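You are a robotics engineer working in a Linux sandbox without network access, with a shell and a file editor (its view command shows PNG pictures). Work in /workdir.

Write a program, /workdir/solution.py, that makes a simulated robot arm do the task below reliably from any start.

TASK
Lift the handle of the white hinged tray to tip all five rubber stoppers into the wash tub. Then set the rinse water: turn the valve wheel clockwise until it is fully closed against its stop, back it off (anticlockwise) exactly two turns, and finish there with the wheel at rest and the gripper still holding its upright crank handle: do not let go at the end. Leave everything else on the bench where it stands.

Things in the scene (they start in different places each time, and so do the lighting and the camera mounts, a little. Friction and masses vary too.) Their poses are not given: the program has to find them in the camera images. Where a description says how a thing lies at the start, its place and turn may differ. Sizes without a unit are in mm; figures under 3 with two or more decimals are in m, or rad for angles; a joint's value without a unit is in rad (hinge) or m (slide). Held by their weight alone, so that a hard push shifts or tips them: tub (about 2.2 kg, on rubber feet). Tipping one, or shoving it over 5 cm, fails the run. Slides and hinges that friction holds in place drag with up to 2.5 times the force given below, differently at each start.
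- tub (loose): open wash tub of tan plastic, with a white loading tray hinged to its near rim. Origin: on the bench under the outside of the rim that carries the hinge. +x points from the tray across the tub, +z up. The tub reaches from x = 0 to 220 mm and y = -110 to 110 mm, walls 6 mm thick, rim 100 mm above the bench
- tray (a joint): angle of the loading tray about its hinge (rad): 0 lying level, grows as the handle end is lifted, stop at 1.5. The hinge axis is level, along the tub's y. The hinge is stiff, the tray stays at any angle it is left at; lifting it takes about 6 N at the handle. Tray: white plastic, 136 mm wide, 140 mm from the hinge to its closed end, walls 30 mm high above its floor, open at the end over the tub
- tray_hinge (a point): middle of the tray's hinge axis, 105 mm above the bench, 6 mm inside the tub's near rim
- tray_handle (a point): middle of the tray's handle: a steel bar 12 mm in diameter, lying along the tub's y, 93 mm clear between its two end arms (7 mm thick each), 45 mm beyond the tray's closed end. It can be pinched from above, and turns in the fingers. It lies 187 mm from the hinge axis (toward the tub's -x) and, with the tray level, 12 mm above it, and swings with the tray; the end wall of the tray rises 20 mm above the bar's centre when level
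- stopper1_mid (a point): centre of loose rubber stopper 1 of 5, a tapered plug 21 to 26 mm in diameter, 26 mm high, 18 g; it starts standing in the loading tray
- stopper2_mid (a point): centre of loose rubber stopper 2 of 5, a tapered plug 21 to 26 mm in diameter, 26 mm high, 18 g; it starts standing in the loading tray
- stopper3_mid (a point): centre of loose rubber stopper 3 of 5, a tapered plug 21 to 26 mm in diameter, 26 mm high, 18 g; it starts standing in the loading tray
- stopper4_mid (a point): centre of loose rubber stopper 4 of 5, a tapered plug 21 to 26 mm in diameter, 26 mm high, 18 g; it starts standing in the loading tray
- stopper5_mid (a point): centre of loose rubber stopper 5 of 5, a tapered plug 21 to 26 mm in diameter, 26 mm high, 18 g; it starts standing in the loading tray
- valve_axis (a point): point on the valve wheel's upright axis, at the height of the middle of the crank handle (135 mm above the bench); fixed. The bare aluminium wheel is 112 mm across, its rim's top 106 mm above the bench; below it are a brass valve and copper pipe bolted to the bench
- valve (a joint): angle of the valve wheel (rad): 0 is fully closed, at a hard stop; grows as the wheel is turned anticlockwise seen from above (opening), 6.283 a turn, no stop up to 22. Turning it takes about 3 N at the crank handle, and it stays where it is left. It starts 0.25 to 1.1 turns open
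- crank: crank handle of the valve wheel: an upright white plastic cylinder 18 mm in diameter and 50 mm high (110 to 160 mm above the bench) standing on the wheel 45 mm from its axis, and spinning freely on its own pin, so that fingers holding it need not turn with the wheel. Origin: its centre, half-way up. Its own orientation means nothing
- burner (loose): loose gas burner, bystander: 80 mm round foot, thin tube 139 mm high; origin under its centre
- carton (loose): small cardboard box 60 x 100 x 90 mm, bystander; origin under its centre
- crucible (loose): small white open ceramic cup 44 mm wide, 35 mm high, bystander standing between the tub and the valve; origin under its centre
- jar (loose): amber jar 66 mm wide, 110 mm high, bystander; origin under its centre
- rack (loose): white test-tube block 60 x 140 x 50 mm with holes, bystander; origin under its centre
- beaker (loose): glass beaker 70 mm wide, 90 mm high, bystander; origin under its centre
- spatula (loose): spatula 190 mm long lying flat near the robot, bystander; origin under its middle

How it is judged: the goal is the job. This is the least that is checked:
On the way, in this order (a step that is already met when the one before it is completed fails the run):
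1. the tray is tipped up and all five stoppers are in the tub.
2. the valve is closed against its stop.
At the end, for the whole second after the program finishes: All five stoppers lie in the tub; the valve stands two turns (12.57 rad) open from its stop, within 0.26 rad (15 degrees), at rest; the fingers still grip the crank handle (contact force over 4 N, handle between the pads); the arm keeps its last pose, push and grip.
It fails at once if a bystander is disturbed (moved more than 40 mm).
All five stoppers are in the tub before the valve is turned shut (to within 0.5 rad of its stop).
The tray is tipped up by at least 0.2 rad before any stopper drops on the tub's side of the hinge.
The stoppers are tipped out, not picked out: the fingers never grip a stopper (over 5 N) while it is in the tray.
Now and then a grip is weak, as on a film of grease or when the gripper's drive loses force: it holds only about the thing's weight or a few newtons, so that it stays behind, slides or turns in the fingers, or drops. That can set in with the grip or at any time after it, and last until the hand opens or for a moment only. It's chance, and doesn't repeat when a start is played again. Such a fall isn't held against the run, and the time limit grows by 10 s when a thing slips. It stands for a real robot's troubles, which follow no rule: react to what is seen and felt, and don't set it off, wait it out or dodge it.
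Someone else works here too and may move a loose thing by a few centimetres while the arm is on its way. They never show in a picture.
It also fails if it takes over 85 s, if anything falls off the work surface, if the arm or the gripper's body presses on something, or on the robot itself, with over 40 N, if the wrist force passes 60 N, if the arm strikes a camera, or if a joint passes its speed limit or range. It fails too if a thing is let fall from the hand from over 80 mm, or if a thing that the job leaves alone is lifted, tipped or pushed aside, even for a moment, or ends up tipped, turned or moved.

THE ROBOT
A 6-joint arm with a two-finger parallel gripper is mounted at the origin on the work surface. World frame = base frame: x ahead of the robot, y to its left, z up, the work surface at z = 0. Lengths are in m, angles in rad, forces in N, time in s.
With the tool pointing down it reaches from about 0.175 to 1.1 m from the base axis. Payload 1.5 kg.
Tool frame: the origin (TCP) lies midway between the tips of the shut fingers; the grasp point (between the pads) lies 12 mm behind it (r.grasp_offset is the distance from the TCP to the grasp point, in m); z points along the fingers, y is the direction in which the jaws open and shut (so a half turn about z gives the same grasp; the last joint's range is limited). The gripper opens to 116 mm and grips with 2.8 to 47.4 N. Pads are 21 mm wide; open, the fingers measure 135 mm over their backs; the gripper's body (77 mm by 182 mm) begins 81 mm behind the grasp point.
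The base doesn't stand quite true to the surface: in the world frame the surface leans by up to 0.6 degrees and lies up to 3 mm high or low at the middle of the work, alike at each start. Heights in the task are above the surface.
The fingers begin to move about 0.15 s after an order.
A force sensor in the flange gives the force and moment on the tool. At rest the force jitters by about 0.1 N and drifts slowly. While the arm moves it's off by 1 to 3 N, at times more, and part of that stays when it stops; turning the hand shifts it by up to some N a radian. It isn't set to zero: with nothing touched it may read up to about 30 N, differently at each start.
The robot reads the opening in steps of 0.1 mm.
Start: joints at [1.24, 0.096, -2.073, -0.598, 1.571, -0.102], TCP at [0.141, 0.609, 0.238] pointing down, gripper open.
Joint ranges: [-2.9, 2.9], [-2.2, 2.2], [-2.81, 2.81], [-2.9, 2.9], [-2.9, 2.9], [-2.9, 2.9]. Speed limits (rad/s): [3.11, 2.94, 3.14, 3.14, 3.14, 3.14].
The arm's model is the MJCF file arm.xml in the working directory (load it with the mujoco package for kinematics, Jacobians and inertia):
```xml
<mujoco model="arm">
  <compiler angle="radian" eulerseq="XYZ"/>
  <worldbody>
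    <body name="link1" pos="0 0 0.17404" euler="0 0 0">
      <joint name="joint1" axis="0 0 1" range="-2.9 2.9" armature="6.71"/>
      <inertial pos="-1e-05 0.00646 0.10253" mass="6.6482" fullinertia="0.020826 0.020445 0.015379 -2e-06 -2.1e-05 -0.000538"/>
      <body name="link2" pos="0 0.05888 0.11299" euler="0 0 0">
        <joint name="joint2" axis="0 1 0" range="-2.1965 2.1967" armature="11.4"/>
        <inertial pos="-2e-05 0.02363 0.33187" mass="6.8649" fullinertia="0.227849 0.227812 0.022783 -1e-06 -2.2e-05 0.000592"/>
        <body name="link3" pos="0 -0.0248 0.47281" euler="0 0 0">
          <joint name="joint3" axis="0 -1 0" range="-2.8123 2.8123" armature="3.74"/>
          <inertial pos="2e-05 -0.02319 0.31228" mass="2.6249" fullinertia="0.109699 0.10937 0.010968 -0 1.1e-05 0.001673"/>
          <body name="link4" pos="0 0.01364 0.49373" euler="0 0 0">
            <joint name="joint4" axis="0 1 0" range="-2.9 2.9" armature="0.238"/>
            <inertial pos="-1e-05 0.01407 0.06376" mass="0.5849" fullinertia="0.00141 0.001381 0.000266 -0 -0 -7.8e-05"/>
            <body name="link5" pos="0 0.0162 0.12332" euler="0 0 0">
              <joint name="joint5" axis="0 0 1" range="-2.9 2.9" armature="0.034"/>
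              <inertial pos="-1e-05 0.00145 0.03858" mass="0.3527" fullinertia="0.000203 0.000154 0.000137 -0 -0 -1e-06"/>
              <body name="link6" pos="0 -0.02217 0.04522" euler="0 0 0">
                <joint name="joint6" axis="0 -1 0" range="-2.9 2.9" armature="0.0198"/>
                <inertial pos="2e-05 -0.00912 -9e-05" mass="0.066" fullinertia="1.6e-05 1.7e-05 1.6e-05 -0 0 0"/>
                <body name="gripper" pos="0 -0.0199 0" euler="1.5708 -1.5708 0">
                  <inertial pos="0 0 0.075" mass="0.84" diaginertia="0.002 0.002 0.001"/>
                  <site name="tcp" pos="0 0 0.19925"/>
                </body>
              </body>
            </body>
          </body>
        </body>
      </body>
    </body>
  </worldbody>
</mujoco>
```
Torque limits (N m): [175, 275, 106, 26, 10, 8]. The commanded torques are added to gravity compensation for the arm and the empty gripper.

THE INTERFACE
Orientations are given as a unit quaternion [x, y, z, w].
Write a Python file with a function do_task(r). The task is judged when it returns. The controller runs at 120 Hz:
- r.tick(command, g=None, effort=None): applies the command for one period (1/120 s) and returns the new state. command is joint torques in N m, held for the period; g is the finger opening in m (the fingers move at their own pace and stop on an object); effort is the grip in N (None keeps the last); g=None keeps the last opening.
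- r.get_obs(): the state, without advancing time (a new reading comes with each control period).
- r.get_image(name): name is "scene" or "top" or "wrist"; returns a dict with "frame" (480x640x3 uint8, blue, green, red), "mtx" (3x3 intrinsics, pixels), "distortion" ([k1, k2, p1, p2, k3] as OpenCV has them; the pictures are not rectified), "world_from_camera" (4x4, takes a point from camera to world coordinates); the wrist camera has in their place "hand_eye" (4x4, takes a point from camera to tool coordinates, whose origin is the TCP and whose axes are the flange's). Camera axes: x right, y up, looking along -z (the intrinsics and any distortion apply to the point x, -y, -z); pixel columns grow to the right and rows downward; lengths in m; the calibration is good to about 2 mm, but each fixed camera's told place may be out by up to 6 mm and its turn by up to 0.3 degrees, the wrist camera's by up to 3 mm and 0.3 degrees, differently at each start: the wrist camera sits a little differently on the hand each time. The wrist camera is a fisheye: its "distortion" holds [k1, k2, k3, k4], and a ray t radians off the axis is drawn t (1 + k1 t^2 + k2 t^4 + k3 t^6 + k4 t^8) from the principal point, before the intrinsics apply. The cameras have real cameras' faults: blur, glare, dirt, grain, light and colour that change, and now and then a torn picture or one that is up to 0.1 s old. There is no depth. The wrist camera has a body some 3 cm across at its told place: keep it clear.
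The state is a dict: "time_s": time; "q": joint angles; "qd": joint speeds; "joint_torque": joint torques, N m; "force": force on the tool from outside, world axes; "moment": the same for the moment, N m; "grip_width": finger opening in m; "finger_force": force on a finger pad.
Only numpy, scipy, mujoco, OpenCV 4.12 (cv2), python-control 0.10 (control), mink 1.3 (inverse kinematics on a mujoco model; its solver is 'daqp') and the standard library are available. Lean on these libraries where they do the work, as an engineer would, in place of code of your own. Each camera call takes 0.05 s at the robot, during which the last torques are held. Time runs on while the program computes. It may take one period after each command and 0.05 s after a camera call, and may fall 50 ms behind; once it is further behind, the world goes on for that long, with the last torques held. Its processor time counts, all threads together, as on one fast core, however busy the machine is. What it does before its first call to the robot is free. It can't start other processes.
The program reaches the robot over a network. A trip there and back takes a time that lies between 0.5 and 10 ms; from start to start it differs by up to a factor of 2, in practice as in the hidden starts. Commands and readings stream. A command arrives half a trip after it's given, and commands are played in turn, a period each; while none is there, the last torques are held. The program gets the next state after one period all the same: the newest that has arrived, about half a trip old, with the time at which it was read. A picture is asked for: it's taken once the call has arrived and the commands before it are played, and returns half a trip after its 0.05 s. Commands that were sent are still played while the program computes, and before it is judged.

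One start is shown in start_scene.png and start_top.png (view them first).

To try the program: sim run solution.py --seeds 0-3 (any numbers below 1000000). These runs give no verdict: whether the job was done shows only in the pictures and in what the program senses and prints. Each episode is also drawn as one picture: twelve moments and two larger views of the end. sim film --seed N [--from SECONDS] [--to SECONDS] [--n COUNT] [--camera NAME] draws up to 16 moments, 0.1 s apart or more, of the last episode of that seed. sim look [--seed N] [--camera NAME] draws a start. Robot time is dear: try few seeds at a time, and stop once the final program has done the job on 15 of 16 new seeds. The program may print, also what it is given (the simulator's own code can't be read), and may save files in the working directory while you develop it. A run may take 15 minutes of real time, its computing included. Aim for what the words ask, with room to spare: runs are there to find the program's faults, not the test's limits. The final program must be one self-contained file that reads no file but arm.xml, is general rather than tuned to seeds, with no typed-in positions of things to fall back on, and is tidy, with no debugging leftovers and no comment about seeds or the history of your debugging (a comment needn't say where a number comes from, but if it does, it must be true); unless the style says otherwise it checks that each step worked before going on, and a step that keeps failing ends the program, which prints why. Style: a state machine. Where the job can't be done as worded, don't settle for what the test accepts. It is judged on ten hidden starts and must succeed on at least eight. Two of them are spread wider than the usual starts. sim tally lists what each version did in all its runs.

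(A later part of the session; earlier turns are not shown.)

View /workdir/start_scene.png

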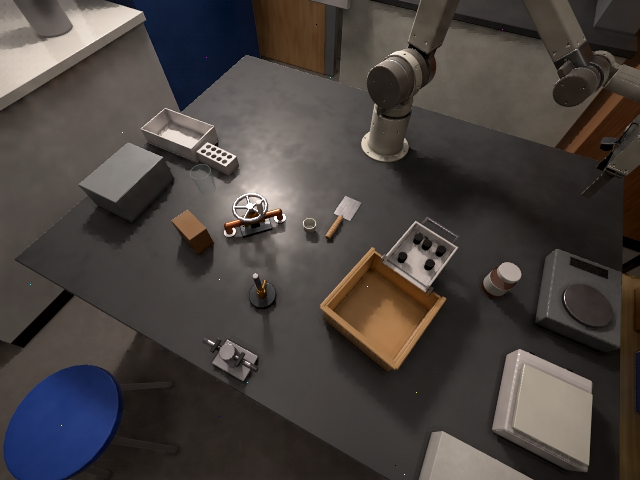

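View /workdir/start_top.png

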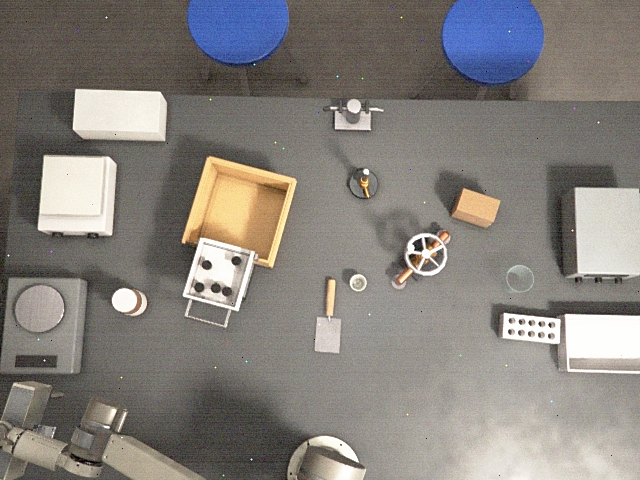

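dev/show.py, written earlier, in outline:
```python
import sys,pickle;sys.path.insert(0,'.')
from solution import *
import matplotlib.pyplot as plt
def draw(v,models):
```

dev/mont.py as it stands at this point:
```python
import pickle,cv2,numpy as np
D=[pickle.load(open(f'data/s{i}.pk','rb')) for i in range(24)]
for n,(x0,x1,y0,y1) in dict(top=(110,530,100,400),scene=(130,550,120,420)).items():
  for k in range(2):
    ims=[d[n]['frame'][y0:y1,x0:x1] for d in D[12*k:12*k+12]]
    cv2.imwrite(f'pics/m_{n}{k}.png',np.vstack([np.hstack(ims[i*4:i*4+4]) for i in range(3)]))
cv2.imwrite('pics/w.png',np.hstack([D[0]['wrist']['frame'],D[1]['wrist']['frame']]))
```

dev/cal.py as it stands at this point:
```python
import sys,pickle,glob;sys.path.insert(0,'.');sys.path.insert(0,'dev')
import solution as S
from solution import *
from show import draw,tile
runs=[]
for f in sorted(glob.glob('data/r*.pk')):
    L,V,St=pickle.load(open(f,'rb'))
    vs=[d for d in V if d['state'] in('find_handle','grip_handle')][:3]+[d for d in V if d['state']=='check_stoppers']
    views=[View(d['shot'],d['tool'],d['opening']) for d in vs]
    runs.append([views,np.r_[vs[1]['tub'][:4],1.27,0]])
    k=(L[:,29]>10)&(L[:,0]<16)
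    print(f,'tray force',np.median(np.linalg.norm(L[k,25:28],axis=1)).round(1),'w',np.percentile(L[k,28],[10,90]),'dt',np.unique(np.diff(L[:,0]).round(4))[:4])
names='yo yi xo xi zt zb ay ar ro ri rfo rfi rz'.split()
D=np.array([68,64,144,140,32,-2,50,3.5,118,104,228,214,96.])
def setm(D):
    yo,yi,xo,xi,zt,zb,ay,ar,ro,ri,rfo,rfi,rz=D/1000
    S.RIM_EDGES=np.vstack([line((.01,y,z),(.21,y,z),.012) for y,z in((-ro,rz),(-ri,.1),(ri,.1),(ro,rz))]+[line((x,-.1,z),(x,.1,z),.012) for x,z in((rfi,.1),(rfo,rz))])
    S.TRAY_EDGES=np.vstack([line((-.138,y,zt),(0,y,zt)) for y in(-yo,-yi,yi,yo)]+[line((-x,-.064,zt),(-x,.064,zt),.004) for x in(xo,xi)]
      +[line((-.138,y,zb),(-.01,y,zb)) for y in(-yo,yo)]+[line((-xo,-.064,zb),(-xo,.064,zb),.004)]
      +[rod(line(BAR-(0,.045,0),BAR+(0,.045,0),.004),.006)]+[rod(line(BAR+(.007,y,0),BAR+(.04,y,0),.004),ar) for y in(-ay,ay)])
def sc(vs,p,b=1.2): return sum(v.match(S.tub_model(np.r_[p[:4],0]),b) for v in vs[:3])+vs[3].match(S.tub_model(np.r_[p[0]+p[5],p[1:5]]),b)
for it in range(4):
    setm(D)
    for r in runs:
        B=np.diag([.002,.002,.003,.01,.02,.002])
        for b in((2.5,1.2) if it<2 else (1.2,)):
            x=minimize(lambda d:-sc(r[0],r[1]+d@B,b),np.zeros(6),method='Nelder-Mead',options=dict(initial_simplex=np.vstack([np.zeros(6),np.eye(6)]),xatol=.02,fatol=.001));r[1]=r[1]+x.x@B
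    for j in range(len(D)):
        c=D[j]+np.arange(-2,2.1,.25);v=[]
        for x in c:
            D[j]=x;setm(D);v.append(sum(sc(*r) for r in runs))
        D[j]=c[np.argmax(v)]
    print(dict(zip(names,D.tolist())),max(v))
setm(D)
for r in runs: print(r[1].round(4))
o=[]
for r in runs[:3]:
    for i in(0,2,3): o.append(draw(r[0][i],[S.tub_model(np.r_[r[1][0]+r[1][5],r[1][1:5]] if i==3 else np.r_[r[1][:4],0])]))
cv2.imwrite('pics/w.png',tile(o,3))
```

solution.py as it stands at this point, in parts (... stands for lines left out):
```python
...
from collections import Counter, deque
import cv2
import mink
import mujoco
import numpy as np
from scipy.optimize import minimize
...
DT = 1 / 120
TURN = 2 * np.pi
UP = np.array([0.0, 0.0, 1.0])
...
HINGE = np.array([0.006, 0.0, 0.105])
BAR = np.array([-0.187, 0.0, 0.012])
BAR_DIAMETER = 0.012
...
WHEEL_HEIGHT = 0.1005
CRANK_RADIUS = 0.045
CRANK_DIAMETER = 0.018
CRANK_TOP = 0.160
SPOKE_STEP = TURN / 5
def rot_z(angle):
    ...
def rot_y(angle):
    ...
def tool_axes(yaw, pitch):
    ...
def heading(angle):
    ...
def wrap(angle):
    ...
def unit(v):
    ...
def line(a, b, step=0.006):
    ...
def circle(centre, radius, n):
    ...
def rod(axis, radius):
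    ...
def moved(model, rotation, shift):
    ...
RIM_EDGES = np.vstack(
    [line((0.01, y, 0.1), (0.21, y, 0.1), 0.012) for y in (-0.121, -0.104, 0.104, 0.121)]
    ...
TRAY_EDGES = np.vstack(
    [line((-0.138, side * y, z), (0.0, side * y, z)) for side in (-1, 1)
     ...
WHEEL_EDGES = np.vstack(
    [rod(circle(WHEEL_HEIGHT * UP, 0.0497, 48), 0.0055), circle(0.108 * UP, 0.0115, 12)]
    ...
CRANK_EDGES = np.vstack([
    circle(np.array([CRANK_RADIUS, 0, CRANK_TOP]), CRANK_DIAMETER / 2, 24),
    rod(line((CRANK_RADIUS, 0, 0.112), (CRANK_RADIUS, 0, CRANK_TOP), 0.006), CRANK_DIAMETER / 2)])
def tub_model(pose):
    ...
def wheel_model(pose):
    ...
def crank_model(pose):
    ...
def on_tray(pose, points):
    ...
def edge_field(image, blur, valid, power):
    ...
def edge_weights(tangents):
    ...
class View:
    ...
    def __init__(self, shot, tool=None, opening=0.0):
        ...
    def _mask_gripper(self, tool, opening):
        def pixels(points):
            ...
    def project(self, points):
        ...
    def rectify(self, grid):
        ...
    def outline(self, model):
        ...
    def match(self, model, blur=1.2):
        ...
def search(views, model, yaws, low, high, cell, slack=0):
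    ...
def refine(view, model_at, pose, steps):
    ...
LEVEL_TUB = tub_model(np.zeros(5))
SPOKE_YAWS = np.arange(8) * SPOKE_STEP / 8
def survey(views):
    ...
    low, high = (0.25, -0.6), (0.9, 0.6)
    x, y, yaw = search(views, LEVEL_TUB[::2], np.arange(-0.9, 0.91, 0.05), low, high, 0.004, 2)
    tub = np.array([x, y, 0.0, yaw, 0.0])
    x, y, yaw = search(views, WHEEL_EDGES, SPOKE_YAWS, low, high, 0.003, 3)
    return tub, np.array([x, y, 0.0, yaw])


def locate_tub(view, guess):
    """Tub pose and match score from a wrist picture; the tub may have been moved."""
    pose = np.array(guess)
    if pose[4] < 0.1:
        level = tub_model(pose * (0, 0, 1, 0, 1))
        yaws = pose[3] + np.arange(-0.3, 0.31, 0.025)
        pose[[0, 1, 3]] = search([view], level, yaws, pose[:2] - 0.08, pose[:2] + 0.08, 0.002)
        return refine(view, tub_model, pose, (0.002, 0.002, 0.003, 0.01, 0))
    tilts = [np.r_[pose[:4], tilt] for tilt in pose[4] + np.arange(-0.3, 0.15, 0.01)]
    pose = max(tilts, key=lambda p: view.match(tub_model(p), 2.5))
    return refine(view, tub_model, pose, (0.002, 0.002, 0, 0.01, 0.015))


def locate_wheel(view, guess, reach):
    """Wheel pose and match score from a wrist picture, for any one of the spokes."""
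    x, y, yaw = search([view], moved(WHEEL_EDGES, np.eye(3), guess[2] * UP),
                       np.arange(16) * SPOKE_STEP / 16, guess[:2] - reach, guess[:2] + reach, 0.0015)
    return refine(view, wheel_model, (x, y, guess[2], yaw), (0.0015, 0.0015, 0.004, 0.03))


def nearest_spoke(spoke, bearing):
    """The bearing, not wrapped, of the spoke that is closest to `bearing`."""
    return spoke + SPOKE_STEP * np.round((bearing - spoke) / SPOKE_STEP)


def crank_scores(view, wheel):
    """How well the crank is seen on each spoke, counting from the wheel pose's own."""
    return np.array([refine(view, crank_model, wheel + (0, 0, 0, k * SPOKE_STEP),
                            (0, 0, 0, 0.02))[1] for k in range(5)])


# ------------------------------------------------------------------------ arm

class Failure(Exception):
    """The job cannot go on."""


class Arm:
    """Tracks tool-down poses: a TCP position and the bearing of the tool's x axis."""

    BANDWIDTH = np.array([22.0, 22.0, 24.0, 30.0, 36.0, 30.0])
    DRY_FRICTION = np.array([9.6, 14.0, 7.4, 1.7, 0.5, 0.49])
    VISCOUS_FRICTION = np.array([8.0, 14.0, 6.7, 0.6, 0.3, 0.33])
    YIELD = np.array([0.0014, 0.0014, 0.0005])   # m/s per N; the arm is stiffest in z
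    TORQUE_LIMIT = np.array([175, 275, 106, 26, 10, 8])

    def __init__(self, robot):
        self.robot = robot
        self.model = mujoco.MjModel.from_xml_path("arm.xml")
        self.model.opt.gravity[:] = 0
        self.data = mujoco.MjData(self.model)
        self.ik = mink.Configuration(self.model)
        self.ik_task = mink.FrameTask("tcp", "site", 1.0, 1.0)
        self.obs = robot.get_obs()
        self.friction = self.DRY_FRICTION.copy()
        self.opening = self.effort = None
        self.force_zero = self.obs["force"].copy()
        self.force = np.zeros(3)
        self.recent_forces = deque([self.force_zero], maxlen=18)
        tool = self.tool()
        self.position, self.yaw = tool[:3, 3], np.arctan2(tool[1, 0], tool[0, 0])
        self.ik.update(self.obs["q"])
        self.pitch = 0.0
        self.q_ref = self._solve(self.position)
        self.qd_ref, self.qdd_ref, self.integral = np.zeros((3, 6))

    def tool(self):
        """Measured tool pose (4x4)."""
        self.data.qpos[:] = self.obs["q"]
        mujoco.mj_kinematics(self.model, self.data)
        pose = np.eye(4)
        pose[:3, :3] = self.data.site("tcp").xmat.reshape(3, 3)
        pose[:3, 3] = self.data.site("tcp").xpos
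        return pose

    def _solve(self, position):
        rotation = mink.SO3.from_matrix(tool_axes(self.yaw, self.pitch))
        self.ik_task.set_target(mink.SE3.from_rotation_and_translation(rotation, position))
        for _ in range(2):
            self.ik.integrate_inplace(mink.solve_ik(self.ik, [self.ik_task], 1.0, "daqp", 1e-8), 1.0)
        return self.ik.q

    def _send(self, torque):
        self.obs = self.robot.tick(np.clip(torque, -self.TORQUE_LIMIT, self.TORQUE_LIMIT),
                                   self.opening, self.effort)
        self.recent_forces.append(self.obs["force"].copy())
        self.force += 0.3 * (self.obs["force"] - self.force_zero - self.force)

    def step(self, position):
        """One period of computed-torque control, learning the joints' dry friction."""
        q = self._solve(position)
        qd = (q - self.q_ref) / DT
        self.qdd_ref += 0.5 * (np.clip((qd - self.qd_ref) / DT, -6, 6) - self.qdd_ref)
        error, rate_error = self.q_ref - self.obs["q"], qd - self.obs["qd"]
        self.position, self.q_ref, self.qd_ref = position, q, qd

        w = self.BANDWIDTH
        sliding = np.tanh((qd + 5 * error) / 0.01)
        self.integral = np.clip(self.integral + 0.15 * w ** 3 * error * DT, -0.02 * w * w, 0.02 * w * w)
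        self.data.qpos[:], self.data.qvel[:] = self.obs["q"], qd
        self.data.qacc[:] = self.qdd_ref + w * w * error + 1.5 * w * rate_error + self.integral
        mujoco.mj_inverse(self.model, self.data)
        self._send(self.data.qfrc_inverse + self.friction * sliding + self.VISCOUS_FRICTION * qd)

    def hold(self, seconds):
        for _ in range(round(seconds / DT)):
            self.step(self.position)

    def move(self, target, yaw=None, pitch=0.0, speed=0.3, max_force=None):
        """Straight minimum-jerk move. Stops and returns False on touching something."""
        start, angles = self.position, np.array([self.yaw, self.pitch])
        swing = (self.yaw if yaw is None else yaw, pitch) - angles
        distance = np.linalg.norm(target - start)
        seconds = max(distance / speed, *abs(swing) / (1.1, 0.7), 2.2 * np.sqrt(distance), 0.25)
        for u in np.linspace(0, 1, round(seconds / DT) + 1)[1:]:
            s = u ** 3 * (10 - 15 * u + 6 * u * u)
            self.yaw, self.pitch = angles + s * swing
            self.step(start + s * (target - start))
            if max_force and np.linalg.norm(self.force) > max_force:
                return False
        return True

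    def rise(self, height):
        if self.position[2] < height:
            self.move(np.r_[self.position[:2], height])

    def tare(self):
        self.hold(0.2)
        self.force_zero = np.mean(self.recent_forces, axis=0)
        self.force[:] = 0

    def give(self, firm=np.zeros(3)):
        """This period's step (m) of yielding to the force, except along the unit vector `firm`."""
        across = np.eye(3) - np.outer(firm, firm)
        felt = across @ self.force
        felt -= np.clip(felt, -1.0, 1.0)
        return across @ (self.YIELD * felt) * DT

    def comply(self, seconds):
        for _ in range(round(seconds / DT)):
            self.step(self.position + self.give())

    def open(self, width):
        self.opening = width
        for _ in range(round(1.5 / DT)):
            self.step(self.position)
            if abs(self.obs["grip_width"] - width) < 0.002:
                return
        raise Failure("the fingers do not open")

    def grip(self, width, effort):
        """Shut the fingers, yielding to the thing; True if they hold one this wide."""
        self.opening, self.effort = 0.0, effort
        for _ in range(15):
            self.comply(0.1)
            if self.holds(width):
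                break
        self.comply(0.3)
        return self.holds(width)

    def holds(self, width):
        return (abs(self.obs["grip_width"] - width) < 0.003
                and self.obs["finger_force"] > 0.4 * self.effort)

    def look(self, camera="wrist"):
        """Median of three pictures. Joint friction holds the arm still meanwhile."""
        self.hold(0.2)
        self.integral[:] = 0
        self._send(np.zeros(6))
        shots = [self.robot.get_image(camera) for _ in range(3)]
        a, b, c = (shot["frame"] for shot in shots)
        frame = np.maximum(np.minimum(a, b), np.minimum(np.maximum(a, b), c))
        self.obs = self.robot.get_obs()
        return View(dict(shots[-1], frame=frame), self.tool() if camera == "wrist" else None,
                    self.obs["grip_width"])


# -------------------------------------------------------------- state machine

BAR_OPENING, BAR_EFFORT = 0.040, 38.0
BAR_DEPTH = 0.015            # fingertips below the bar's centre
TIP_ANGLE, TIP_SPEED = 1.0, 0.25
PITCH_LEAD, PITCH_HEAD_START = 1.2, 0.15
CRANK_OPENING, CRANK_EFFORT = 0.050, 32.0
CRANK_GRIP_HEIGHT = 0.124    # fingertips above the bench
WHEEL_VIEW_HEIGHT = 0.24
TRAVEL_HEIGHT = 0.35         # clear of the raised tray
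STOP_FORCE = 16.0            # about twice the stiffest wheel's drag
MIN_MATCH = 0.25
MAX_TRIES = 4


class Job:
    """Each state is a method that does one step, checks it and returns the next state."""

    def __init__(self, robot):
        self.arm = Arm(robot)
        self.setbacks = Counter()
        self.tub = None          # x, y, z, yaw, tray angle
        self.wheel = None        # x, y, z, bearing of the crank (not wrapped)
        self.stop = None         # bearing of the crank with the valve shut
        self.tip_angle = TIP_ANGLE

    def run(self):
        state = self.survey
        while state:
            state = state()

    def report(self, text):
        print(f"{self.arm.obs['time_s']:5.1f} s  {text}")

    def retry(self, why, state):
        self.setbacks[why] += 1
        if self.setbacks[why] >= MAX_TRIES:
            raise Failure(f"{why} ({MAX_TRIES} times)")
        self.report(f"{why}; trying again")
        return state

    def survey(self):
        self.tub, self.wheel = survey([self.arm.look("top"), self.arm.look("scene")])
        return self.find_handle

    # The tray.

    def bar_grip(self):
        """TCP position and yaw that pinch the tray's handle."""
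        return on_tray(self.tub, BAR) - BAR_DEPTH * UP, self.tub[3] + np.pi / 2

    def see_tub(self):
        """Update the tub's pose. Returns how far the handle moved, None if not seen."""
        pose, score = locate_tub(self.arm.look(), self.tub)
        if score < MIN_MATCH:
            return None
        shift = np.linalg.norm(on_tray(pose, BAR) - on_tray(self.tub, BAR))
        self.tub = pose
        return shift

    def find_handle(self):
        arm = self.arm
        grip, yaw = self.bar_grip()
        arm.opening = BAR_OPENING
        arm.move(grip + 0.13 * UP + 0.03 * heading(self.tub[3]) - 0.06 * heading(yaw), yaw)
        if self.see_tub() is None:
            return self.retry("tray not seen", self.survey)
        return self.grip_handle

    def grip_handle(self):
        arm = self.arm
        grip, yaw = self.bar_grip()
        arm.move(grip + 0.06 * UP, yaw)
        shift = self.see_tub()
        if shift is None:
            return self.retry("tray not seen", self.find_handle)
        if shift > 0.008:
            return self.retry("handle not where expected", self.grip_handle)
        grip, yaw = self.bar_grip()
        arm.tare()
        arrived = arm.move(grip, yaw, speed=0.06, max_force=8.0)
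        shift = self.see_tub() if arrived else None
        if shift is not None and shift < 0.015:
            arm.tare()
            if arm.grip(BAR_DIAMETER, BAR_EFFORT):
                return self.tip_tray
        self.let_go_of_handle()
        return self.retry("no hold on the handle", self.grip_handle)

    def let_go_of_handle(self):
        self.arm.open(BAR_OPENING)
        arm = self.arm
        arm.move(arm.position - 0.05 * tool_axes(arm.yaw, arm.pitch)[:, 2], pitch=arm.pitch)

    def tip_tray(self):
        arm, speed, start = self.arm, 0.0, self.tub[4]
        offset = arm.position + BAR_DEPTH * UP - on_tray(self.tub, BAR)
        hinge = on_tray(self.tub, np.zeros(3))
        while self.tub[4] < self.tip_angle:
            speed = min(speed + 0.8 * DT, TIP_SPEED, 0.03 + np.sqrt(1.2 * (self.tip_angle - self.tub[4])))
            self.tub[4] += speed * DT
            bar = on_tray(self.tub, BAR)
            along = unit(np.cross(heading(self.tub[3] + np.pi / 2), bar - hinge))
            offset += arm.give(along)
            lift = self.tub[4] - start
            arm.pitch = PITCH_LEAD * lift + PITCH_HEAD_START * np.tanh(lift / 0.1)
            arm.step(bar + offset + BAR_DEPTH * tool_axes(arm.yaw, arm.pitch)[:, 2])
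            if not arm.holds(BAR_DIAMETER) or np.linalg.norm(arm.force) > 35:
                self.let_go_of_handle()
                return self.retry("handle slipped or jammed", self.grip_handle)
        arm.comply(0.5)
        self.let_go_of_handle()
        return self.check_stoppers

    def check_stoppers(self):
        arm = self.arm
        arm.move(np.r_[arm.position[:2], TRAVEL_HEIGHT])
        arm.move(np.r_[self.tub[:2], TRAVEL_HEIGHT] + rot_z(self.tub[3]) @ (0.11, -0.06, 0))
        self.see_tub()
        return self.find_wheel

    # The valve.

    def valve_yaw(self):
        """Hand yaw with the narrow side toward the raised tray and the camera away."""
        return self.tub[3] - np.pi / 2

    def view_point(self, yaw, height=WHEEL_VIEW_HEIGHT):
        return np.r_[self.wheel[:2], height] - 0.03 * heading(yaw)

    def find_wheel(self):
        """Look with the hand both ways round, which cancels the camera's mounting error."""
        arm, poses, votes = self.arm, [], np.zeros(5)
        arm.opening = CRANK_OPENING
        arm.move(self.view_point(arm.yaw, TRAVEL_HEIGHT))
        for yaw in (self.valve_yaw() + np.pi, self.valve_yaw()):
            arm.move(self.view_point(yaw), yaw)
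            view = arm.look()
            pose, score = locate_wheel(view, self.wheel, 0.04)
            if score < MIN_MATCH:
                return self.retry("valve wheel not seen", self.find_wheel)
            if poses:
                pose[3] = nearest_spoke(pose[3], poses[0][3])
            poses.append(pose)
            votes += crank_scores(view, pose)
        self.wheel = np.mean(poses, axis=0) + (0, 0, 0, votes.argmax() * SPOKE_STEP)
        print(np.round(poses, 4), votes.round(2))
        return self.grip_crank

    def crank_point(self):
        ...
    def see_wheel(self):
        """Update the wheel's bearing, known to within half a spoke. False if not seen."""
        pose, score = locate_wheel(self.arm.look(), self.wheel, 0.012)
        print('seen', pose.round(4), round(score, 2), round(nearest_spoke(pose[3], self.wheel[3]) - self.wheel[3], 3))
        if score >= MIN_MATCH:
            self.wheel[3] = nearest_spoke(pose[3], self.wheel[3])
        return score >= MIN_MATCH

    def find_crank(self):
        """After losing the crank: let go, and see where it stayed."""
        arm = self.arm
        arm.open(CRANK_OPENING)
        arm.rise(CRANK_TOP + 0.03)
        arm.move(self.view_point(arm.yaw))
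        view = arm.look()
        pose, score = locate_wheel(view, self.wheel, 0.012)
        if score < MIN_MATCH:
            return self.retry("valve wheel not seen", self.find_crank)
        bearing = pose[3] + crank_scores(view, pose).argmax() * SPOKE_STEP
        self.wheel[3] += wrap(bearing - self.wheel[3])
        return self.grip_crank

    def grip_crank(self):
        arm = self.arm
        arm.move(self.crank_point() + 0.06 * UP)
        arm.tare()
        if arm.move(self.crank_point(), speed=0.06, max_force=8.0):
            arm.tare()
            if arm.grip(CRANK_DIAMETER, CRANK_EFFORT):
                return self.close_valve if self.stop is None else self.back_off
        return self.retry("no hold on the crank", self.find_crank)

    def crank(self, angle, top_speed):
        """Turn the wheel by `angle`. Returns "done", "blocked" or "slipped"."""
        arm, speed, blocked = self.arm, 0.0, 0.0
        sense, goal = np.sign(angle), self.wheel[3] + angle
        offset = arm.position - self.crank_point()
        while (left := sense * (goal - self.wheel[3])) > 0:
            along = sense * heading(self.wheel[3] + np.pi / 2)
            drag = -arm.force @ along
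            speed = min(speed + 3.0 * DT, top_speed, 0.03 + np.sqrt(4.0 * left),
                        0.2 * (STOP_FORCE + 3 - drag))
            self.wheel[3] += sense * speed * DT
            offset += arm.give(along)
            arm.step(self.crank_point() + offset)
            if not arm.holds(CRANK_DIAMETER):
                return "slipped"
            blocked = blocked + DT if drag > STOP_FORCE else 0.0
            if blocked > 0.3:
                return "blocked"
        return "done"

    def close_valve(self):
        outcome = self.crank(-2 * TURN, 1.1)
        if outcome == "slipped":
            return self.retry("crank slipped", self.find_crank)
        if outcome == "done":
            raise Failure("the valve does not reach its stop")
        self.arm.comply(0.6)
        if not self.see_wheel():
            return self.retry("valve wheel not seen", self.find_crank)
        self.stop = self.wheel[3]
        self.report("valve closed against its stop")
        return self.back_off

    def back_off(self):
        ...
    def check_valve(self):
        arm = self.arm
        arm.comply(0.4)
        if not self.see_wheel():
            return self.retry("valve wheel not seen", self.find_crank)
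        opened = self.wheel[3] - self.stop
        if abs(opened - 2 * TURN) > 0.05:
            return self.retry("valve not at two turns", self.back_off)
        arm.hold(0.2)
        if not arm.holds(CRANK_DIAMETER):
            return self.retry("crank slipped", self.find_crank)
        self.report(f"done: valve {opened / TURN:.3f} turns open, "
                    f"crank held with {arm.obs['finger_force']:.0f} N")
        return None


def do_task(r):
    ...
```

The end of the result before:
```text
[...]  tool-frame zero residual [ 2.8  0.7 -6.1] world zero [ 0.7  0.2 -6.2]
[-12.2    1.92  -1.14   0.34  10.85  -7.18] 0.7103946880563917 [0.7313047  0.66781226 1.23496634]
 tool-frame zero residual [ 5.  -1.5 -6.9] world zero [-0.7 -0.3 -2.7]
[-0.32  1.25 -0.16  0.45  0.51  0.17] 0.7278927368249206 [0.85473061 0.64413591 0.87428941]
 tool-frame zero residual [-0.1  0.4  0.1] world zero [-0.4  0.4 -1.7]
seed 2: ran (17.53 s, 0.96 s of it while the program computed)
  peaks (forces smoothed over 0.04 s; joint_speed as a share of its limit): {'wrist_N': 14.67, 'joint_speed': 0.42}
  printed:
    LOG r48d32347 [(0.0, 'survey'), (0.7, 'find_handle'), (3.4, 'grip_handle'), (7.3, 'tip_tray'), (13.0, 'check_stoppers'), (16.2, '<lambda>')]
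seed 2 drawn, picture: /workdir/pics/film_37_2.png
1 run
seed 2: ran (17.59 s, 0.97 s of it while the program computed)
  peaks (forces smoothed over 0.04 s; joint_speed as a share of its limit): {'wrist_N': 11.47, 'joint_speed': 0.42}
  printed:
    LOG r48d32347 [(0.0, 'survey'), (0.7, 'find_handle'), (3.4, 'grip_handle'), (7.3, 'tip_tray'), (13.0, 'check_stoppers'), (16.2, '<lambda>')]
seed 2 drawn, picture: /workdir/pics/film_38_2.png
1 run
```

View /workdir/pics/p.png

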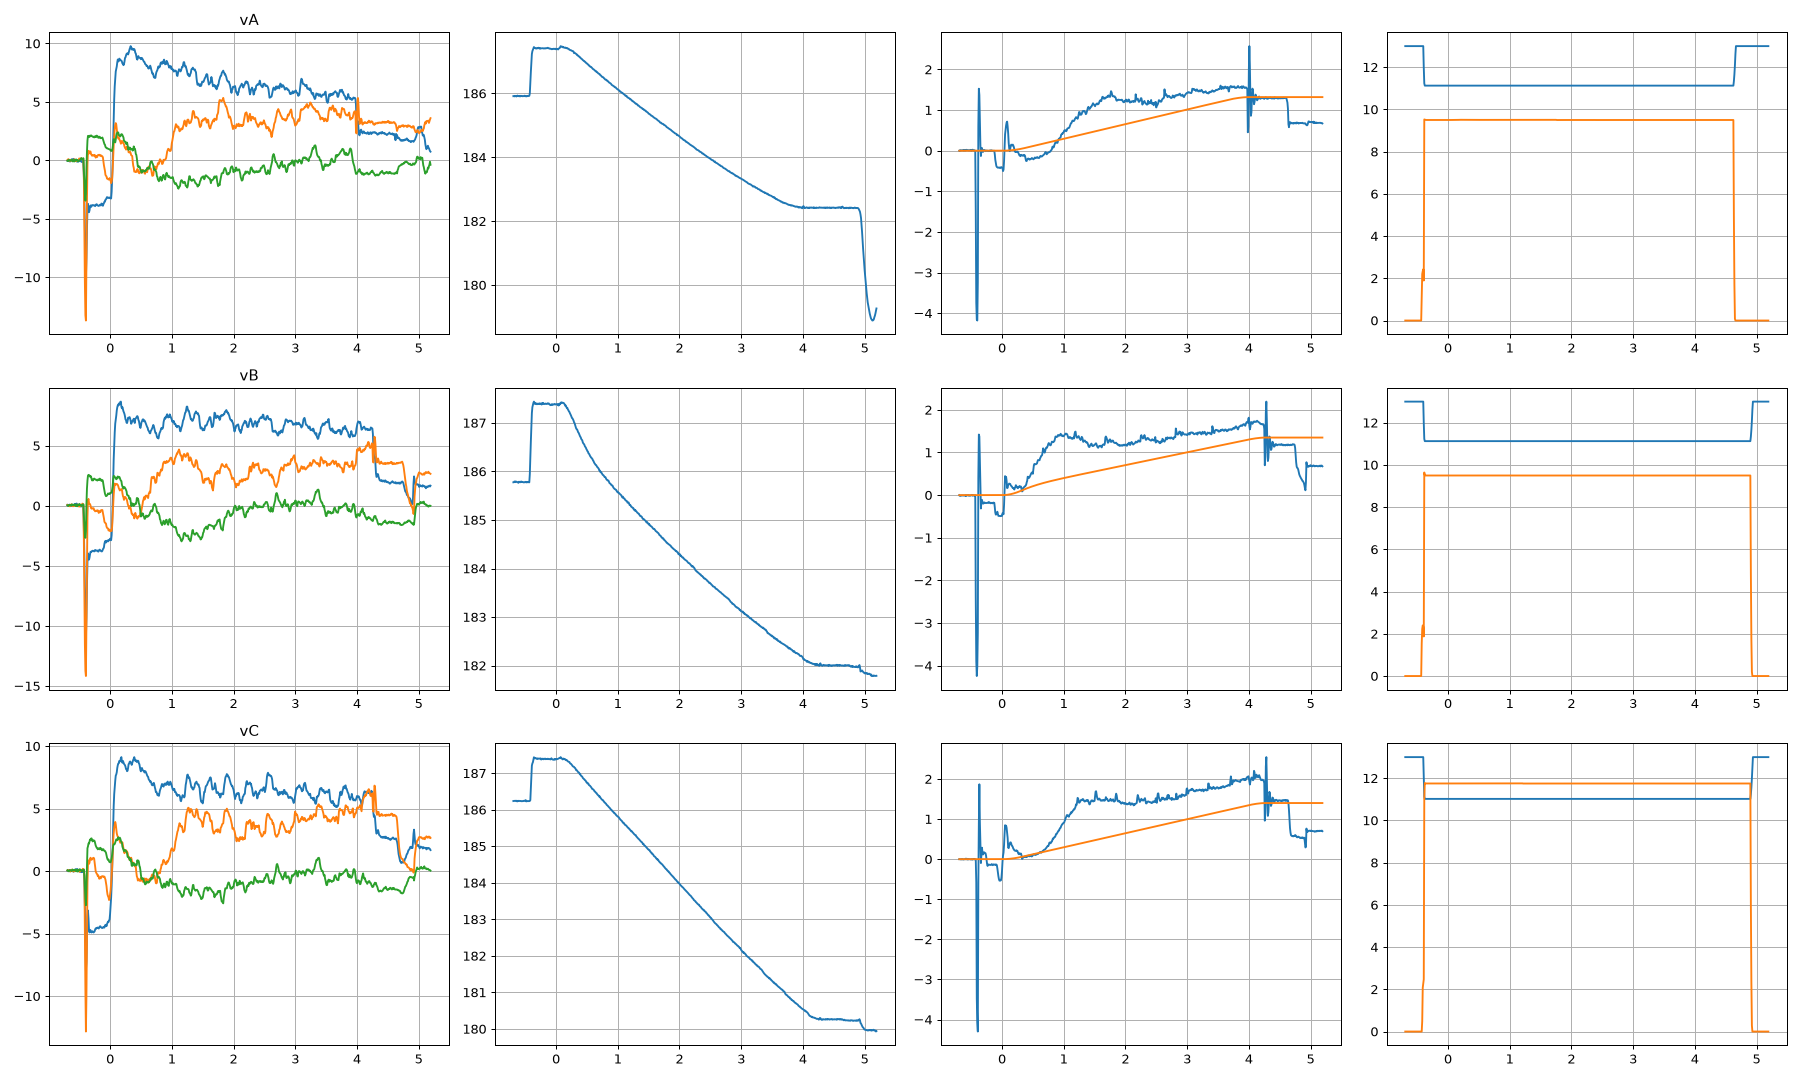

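```bash
cd /workdir; python - <<'E'
s=open('dev/part2.py').read()
def rep(a,b):
    global s
    assert s.count(a)==1,(a,s.count(a)); s=s.replace(a,b)
def block(a,b,new):
    global s
    i=s.index(a);j=s.index(b,i);s=s[:i]+new+s[j:]
block("def locate_tub","def locate_wheel",'''def locate_tub(view, guess, fit_height=False):
    """Tub pose and match score from a wrist picture; the tub may have been moved."""
    pose, tilted = np.array(guess), guess[4] > 0
    steps = (0.002, 0.002, 0.003 * fit_height, 0.01, 0.015 * tilted)
    if tilted:
        tilts = np.arange(max(pose[4] - 0.4, 0.001), pose[4] + 0.15, 0.01)
        pose[4] = max(tilts, key=lambda tilt: view.match(tub_model(np.r_[pose[:4], tilt]), 2.5))
    shifted = pose.copy()
    shifted[[0, 1, 3]] = search([view], tub_model(pose * (0, 0, 1, 0, 1)),
                                pose[3] + np.arange(-0.3, 0.31, 0.025),
                                pose[:2] - 0.08, pose[:2] + 0.08, 0.002)
    return max((refine(view, tub_model, start, steps) for start in (pose, shifted)),
               key=lambda fit: fit[1])


def count_stoppers(view, to_world, xs, ys):
    """Number of dark, stopper-sized spots on a floor; `to_world` places its (x, y, z)."""
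    cell = 0.001
    x, y = np.meshgrid(np.arange(*xs, cell), np.arange(*ys, cell))
    image, valid = view.rectify(to_world(np.dstack([x, y, np.full_like(x, 0.018)])))
    red = image[..., 2] + 5
    floor = cv2.morphologyEx(red, cv2.MORPH_CLOSE, np.ones((65, 65), np.uint8))
    dark = (red < 0.5 * floor) & valid
    depth = cv2.distanceTransform(np.pad(dark, 1).astype(np.uint8), cv2.DIST_L2, 5)
    count = 0
    while depth.max() * cell > 0.006:
        cv2.circle(depth, cv2.minMaxLoc(depth)[3], round(0.018 / cell), 0, -1)
        count += 1
    return count


def stoppers_in_tub(view, tub):
    return count_stoppers(view, lambda p: p @ rot_z(tub[3]).T + tub[:3], (0.006, 0.214), (-0.104, 0.104))


def stoppers_in_tray(view, tub):
    return count_stoppers(view, lambda p: on_tray(tub, p), (-0.115, 0.0), (-0.06, 0.06))


''')
block("def crank_scores","# ----",'''def crank_scores(view, wheel):
    """Evidence for the crank on each spoke, counting from the wheel pose's own.

    The crank's outline should be seen, and the wheel's edges behind it should not.
    """
    edges = wheel_model(wheel)
    points = view.outline(edges)
    sight = (view.eye - points) / (view.eye[2] - points[:, 2:])
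    passes = np.stack([points + sight * (wheel[2] + height - points[:, 2:])
                       for height in np.linspace(0.115, CRANK_TOP, 6)])
    scores = []
    for k in range(5):
        pose, score = refine(view, crank_model, wheel + (0, 0, 0, k * SPOKE_STEP), (0, 0, 0, 0.02))
        off_axis = passes - pose[:3] - CRANK_RADIUS * heading(pose[3])
        hidden = np.linalg.norm(off_axis[..., :2], axis=-1).min(0) < 0.4 * CRANK_DIAMETER
        scores.append(score - 0.5 * view.match(edges[hidden]) if hidden.any() else score)
    return np.array(scores)


''')
rep("computed-torque control, learning the joints' dry friction.","computed-torque control with friction feed-forward.")
rep("        self.friction = self.DRY_FRICTION.copy()\n","")
rep("self.data.qfrc_inverse + self.friction * sliding + self.VISCOUS_FRICTION * qd)","self.data.qfrc_inverse + self.DRY_FRICTION * sliding + self.VISCOUS_FRICTION * qd)")
rep('"""Tracks tool-down poses: a TCP position and the bearing of the tool\'s x axis."""','"""Tracks a TCP position and a hand yaw and pitch (see tool_axes)."""')
rep('''        self.force = np.zeros(3)
''','''        self.force, self.hand_bias = np.zeros((2, 3))
''')
rep('''        self.recent_forces.append(self.obs["force"].copy())
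        self.force += 0.3 * (self.obs["force"] - self.force_zero - self.force)
''','''        reading = self.obs["force"] - self.axes() @ self.hand_bias
        self.recent_forces.append(reading)
        self.force += 0.3 * (reading - self.force_zero - self.force)
''')
rep("    def _solve(",'''    def axes(self):
        """Commanded tool axes (3x3)."""
        return tool_axes(self.yaw, self.pitch)

    def _solve(''')
rep("mink.SO3.from_matrix(tool_axes(self.yaw, self.pitch))","mink.SO3.from_matrix(self.axes())")
s=s.replace("tool_axes(arm.yaw, arm.pitch)","arm.axes()")
rep("    def give(",'''    def level_and_calibrate(self):
        """Level the pitched hand, measuring the part of the force zero that turns with it."""
        self.tare()
        zero, axes = self.force_zero, self.axes()
        self.move(self.position)
        self.tare()
        self.hand_bias += np.linalg.lstsq(self.axes() - axes, self.force_zero - zero, rcond=0.1)[0]
        self.tare()

    def give(''')
block("        for _ in range(15):","        return self.holds(width)",'''        for _ in range(15):
            before = self.obs["grip_width"]
            self.comply(0.1)
            if before < width + 0.003 and before - self.obs["grip_width"] < 0.0005:
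                break
        self.comply(0.2)
''')
block("BAR_OPENING, BAR","class Job",'''BAR_OPENING, BAR_RELEASE, BAR_EFFORT = 0.040, 0.026, 38.0
BAR_DEPTH = 0.015            # from the fingertips to the bar's centre
TIP_ANGLE, STEEP_TIP_ANGLE, TIP_SPEED = 1.0, 1.35, 0.25
PITCH_LEAD, PITCH_HEAD_START = 1.17, 0.15
CRANK_OPENING, CRANK_EFFORT = 0.044, 32.0
CRANK_GRIP_HEIGHT = 0.126    # fingertips above the bench
WHEEL_VIEW_HEIGHT = 0.24
TRAVEL_HEIGHT = 0.35         # clear of the raised tray
STOP_FORCE = 15.0            # twice the stiffest wheel's drag
MIN_MATCH = 0.25
MAX_TRIES = 4


''')
rep("        self.tip_angle = TIP_ANGLE\n","        self.tip_angle = TIP_ANGLE\n        self.empty_spokes = []   # bearings at which the fingers found no crank\n")
block("    def see_tub","    # The valve.",'''    def see_tub(self, fit_height=False):
        """The tub's pose (None if not seen), and how far its handle is from where expected."""
        pose, score = locate_tub(self.arm.look(), self.tub, fit_height)
        if score < MIN_MATCH:
            return None, np.inf
        return pose, np.linalg.norm(on_tray(pose, BAR) - on_tray(self.tub, BAR))

    def find_handle(self):
        arm = self.arm
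        grip, yaw = self.bar_grip()
        arm.opening = BAR_OPENING
        arm.move(grip + 0.13 * UP + 0.03 * heading(self.tub[3]) - 0.06 * heading(yaw), yaw, pitch=0.9)
        arm.level_and_calibrate()
        pose, _ = self.see_tub(fit_height=True)
        if pose is None:
            return self.retry("tray not seen", self.survey)
        self.tub = pose
        return self.grip_handle

    def grip_handle(self):
        """Look from just above the handle, and again before the fingers shut on it."""
        arm = self.arm
        grip, yaw = self.bar_grip()
        arm.move(grip + 0.06 * UP, yaw)
        arm.open(BAR_OPENING)
        pose, shift = self.see_tub()
        if pose is None:
            return self.retry("tray not seen", self.find_handle)
        self.tub = pose
        if shift > 0.008:
            return self.retry("handle not where expected", self.grip_handle)
        grip, yaw = self.bar_grip()
        arm.tare()
        if not arm.move(grip, yaw, speed=0.06, max_force=8.0) or self.see_tub()[1] > 0.012:
            arm.rise(grip[2] + 0.06)
            return self.retry("handle not between the fingers", self.grip_handle)
        arm.tare()
        if arm.grip(BAR_DIAMETER, BAR_EFFORT):
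            return self.tip_tray
        self.let_go_of_handle()
        return self.retry("no hold on the handle", self.grip_handle)

    def let_go_of_handle(self):
        arm = self.arm
        arm.open(BAR_RELEASE)
        arm.move(arm.position - 0.06 * arm.axes()[:, 2], pitch=arm.pitch)

    def tip_tray(self):
        """Swing the handle about the hinge, the hand pitching a little ahead of the tray.

        The pads' friction on the bar then helps the hinge round. With the hand
        upright it would resist, and the extra lift needed can tip the whole tub.
        """
        arm, speed, start = self.arm, 0.0, self.tub[4]
        offset = arm.position + BAR_DEPTH * UP - on_tray(self.tub, BAR)
        hinge = on_tray(self.tub, np.zeros(3))
        while (left := self.tip_angle - self.tub[4]) > 0:
            speed = min(speed + 0.8 * DT, TIP_SPEED, 0.03 + np.sqrt(1.2 * left))
            self.tub[4] += speed * DT
            lift = self.tub[4] - start
            arm.pitch = PITCH_LEAD * lift + PITCH_HEAD_START * np.tanh(lift / 0.1)
            bar = on_tray(self.tub, BAR)
            offset += arm.give(unit(np.cross(heading(arm.yaw), bar - hinge)))
            arm.step(bar + offset + BAR_DEPTH * arm.axes()[:, 2])
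            slipped = not arm.holds(BAR_DIAMETER)
            if slipped or np.linalg.norm(arm.force) > 25:
                self.let_go_of_handle()
                return self.retry("handle slipped" if slipped else "tray jammed",
                                  self.grip_handle if left > 0.15 else self.check_stoppers)
        arm.comply(0.3)
        self.let_go_of_handle()
        return self.check_stoppers

    def check_stoppers(self):
        """Count the stoppers from above the tub; from more places if some are hidden."""
        arm = self.arm
        arm.move(np.r_[arm.position[:2], TRAVEL_HEIGHT])
        for spot in ((0.11, -0.06, 0), (0.14, -0.01, 0), (0.08, -0.12, 0)):
            arm.move(np.r_[self.tub[:2], TRAVEL_HEIGHT] + rot_z(self.tub[3]) @ spot)
            view = arm.look()
            pose, score = locate_tub(view, self.tub)
            if score < MIN_MATCH:
                continue
            shift, self.tub = np.linalg.norm(pose[:2] - self.tub[:2]), pose
            if stoppers_in_tub(view, pose) >= 5 and not stoppers_in_tray(view, pose):
                self.report(f"five stoppers in the tub; tray at {pose[4]:.2f} rad, "
                            f"tub {1000 * shift:.0f} mm from where it stood")
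                return self.find_wheel
        if self.tub[4] > STEEP_TIP_ANGLE - 0.15:
            raise Failure("the tray is fully tipped, but five stoppers are not seen in the tub")
        self.tip_angle = STEEP_TIP_ANGLE
        return self.retry("five stoppers not seen in the tub", self.grip_handle)

''')
rep("        print(np.round(poses, 4), votes.round(2))\n","")
rep("        print('seen', pose.round(4), round(score, 2), round(nearest_spoke(pose[3], self.wheel[3]) - self.wheel[3], 3))\n","")
rep('''        bearing = pose[3] + crank_scores(view, pose).argmax() * SPOKE_STEP
        self.wheel[3] += wrap(bearing - self.wheel[3])
''','''        bearings = self.wheel[3] + wrap(pose[3] + SPOKE_STEP * np.arange(5) - self.wheel[3])
        scores = crank_scores(view, pose) - 0.3 * abs(bearings - self.wheel[3])
        for empty in self.empty_spokes:
            scores[abs(wrap(bearings - empty)).argmin()] -= 10
        self.wheel[3] = bearings[scores.argmax()]
''')
rep('''                return self.close_valve if self.stop is None else self.back_off
''','''                self.empty_spokes.clear()
                return self.close_valve if self.stop is None else self.back_off
            if arm.obs["grip_width"] < 0.005:
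                self.empty_spokes.append(self.wheel[3])
''')
rep('''            speed = min(speed + 3.0 * DT, top_speed, 0.03 + np.sqrt(4.0 * left),
                        0.2 * (STOP_FORCE + 3 - drag))
''','''            speed = min(speed + 3.0 * DT, 0.03 + np.sqrt(4.0 * left),
                        top_speed * np.clip((STOP_FORCE + 4 - drag) / 8, 0, 1))
''')
rep("-2 * TURN, 1.1)","-2 * TURN, 0.9)")
rep('''        if not arm.holds(CRANK_DIAMETER):
            return self.retry("crank slipped", self.find_crank)
        self.report(f"done''','''        off_centre = (self.crank_point() - arm.position) @ heading(arm.yaw)
        if not arm.holds(CRANK_DIAMETER) or abs(off_centre) > 0.006:
            return self.retry("crank slipped", self.find_crank)
        self.report(f"done''')
rep('''"crank held with {arm.obs['finger_force']:.0f} N")''','''"crank held with {arm.obs['finger_force']:.0f} N, {1000 * off_centre:.0f} mm off the pads' middle")''')
open('dev/part2.py','w').write(s)
E
cat dev/part1.py dev/part2.py > solution.py
cat > dev/off.py <<'E'
import sys,pickle,glob;sys.path.insert(0,'.');sys.path.insert(0,'dev')
from solution import *
out=[]
for f in sorted(sum([glob.glob(a) for a in sys.argv[1:]],[])):
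    L,V,S=pickle.load(open(f,'rb'));t=f[-12:-3]
    for d in V:
        if d['tool'] is None: continue
        v=View(d['shot'],d['tool'],d['opening'])
        if d['state']=='check_stoppers':
            p,s=locate_tub(v,d['tub']);t+=f' tub {s:.2f} th {p[4]:.2f} n {stoppers_in_tub(v,p)} tray {stoppers_in_tray(v,p)}';out.append(v.image[20:290,60:480].astype('u1'))
        if d['state']=='find_handle':
            p,s=locate_tub(v,d['tub'],True);t+=f' first {s:.2f} z {p[2]:.4f} tray {stoppers_in_tray(v,p)}'
        if d['state']in('find_wheel','find_crank'):
            p,s=locate_wheel(v,d['wheel'],.04);c=np.sort(crank_scores(v,p))[::-1];t+=f' | wh {s:.2f} {c[:2].round(2)}'
    print(t)
from show import tile
cv2.imwrite('pics/w.png',tile(out,4))
E
OPENBLAS_NUM_THREADS=1 python dev/off.py 'data/old/*.pk' 'data/r*.pk'
```

View /workdir/pics/w.png

```text
r3bfce6a6 first 1.68 z 0.0078 tray 5 tub 1.32 th 1.26 n 7 tray 0 | wh 1.80 [1.51 0.25] | wh 1.69 [ 1.11 -0.29]
r46612d65 first 1.65 z 0.0053 tray 9 tub 1.21 th 1.23 n 9 tray 0 | wh 1.84 [ 1.8  -0.43] | wh 1.67 [ 0.98 -0.44]
r48d32347 first 1.62 z 0.0053 tray 11 tub 0.77 th 1.19 n 2 tray 1 | wh 1.87 [ 2.1  -0.28] | wh 1.23 [0.53 0.03]
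r7e7e3cc9 first 1.62 z 0.0077 tray 8 tub 1.24 th 1.24 n 12 tray 5 | wh 1.85 [ 1.77 -0.49] | wh 1.78 [ 0.96 -0.27]
r86cfc59f first 0.93 z 0.0030 tray 3 tub 0.94 th 1.25 n 6 tray 0 | wh 1.65 [ 0.99 -0.59] | wh 1.44 [ 0.27 -0.15]
r93bf93c8 first 1.59 z 0.0074 tray 6 tub 0.95 th 1.20 n 9 tray 0 | wh 1.56 [1.96 0.39] | wh 1.58 [ 1.82 -0.54]
ra99d7dbf first 1.26 z 0.0096 tray 5 tub 0.82 th 1.24 n 5 tray 0 | wh 1.46 [ 1.28 -0.23] | wh 1.39 [ 1.39 -0.07]
re88d9166 first 1.33 z 0.0042 tray 5 tub 1.13 th 1.22 n 6 tray 0 | wh 1.68 [ 1.53 -0.01] | wh 1.71 [ 1.45 -0.48]
r48d32347 first 1.68 z 0.0054 tray 11 tub 1.19 th 1.09 n 13 tray 0
r7e7e3cc9 first 1.62 z 0.0080 tray 9 tub 1.35 th 1.13 n 13 tray 5
r93bf93c8 first 1.59 z 0.0067 tray 6 tub 1.10 th 1.04 n 7 tray 0
```

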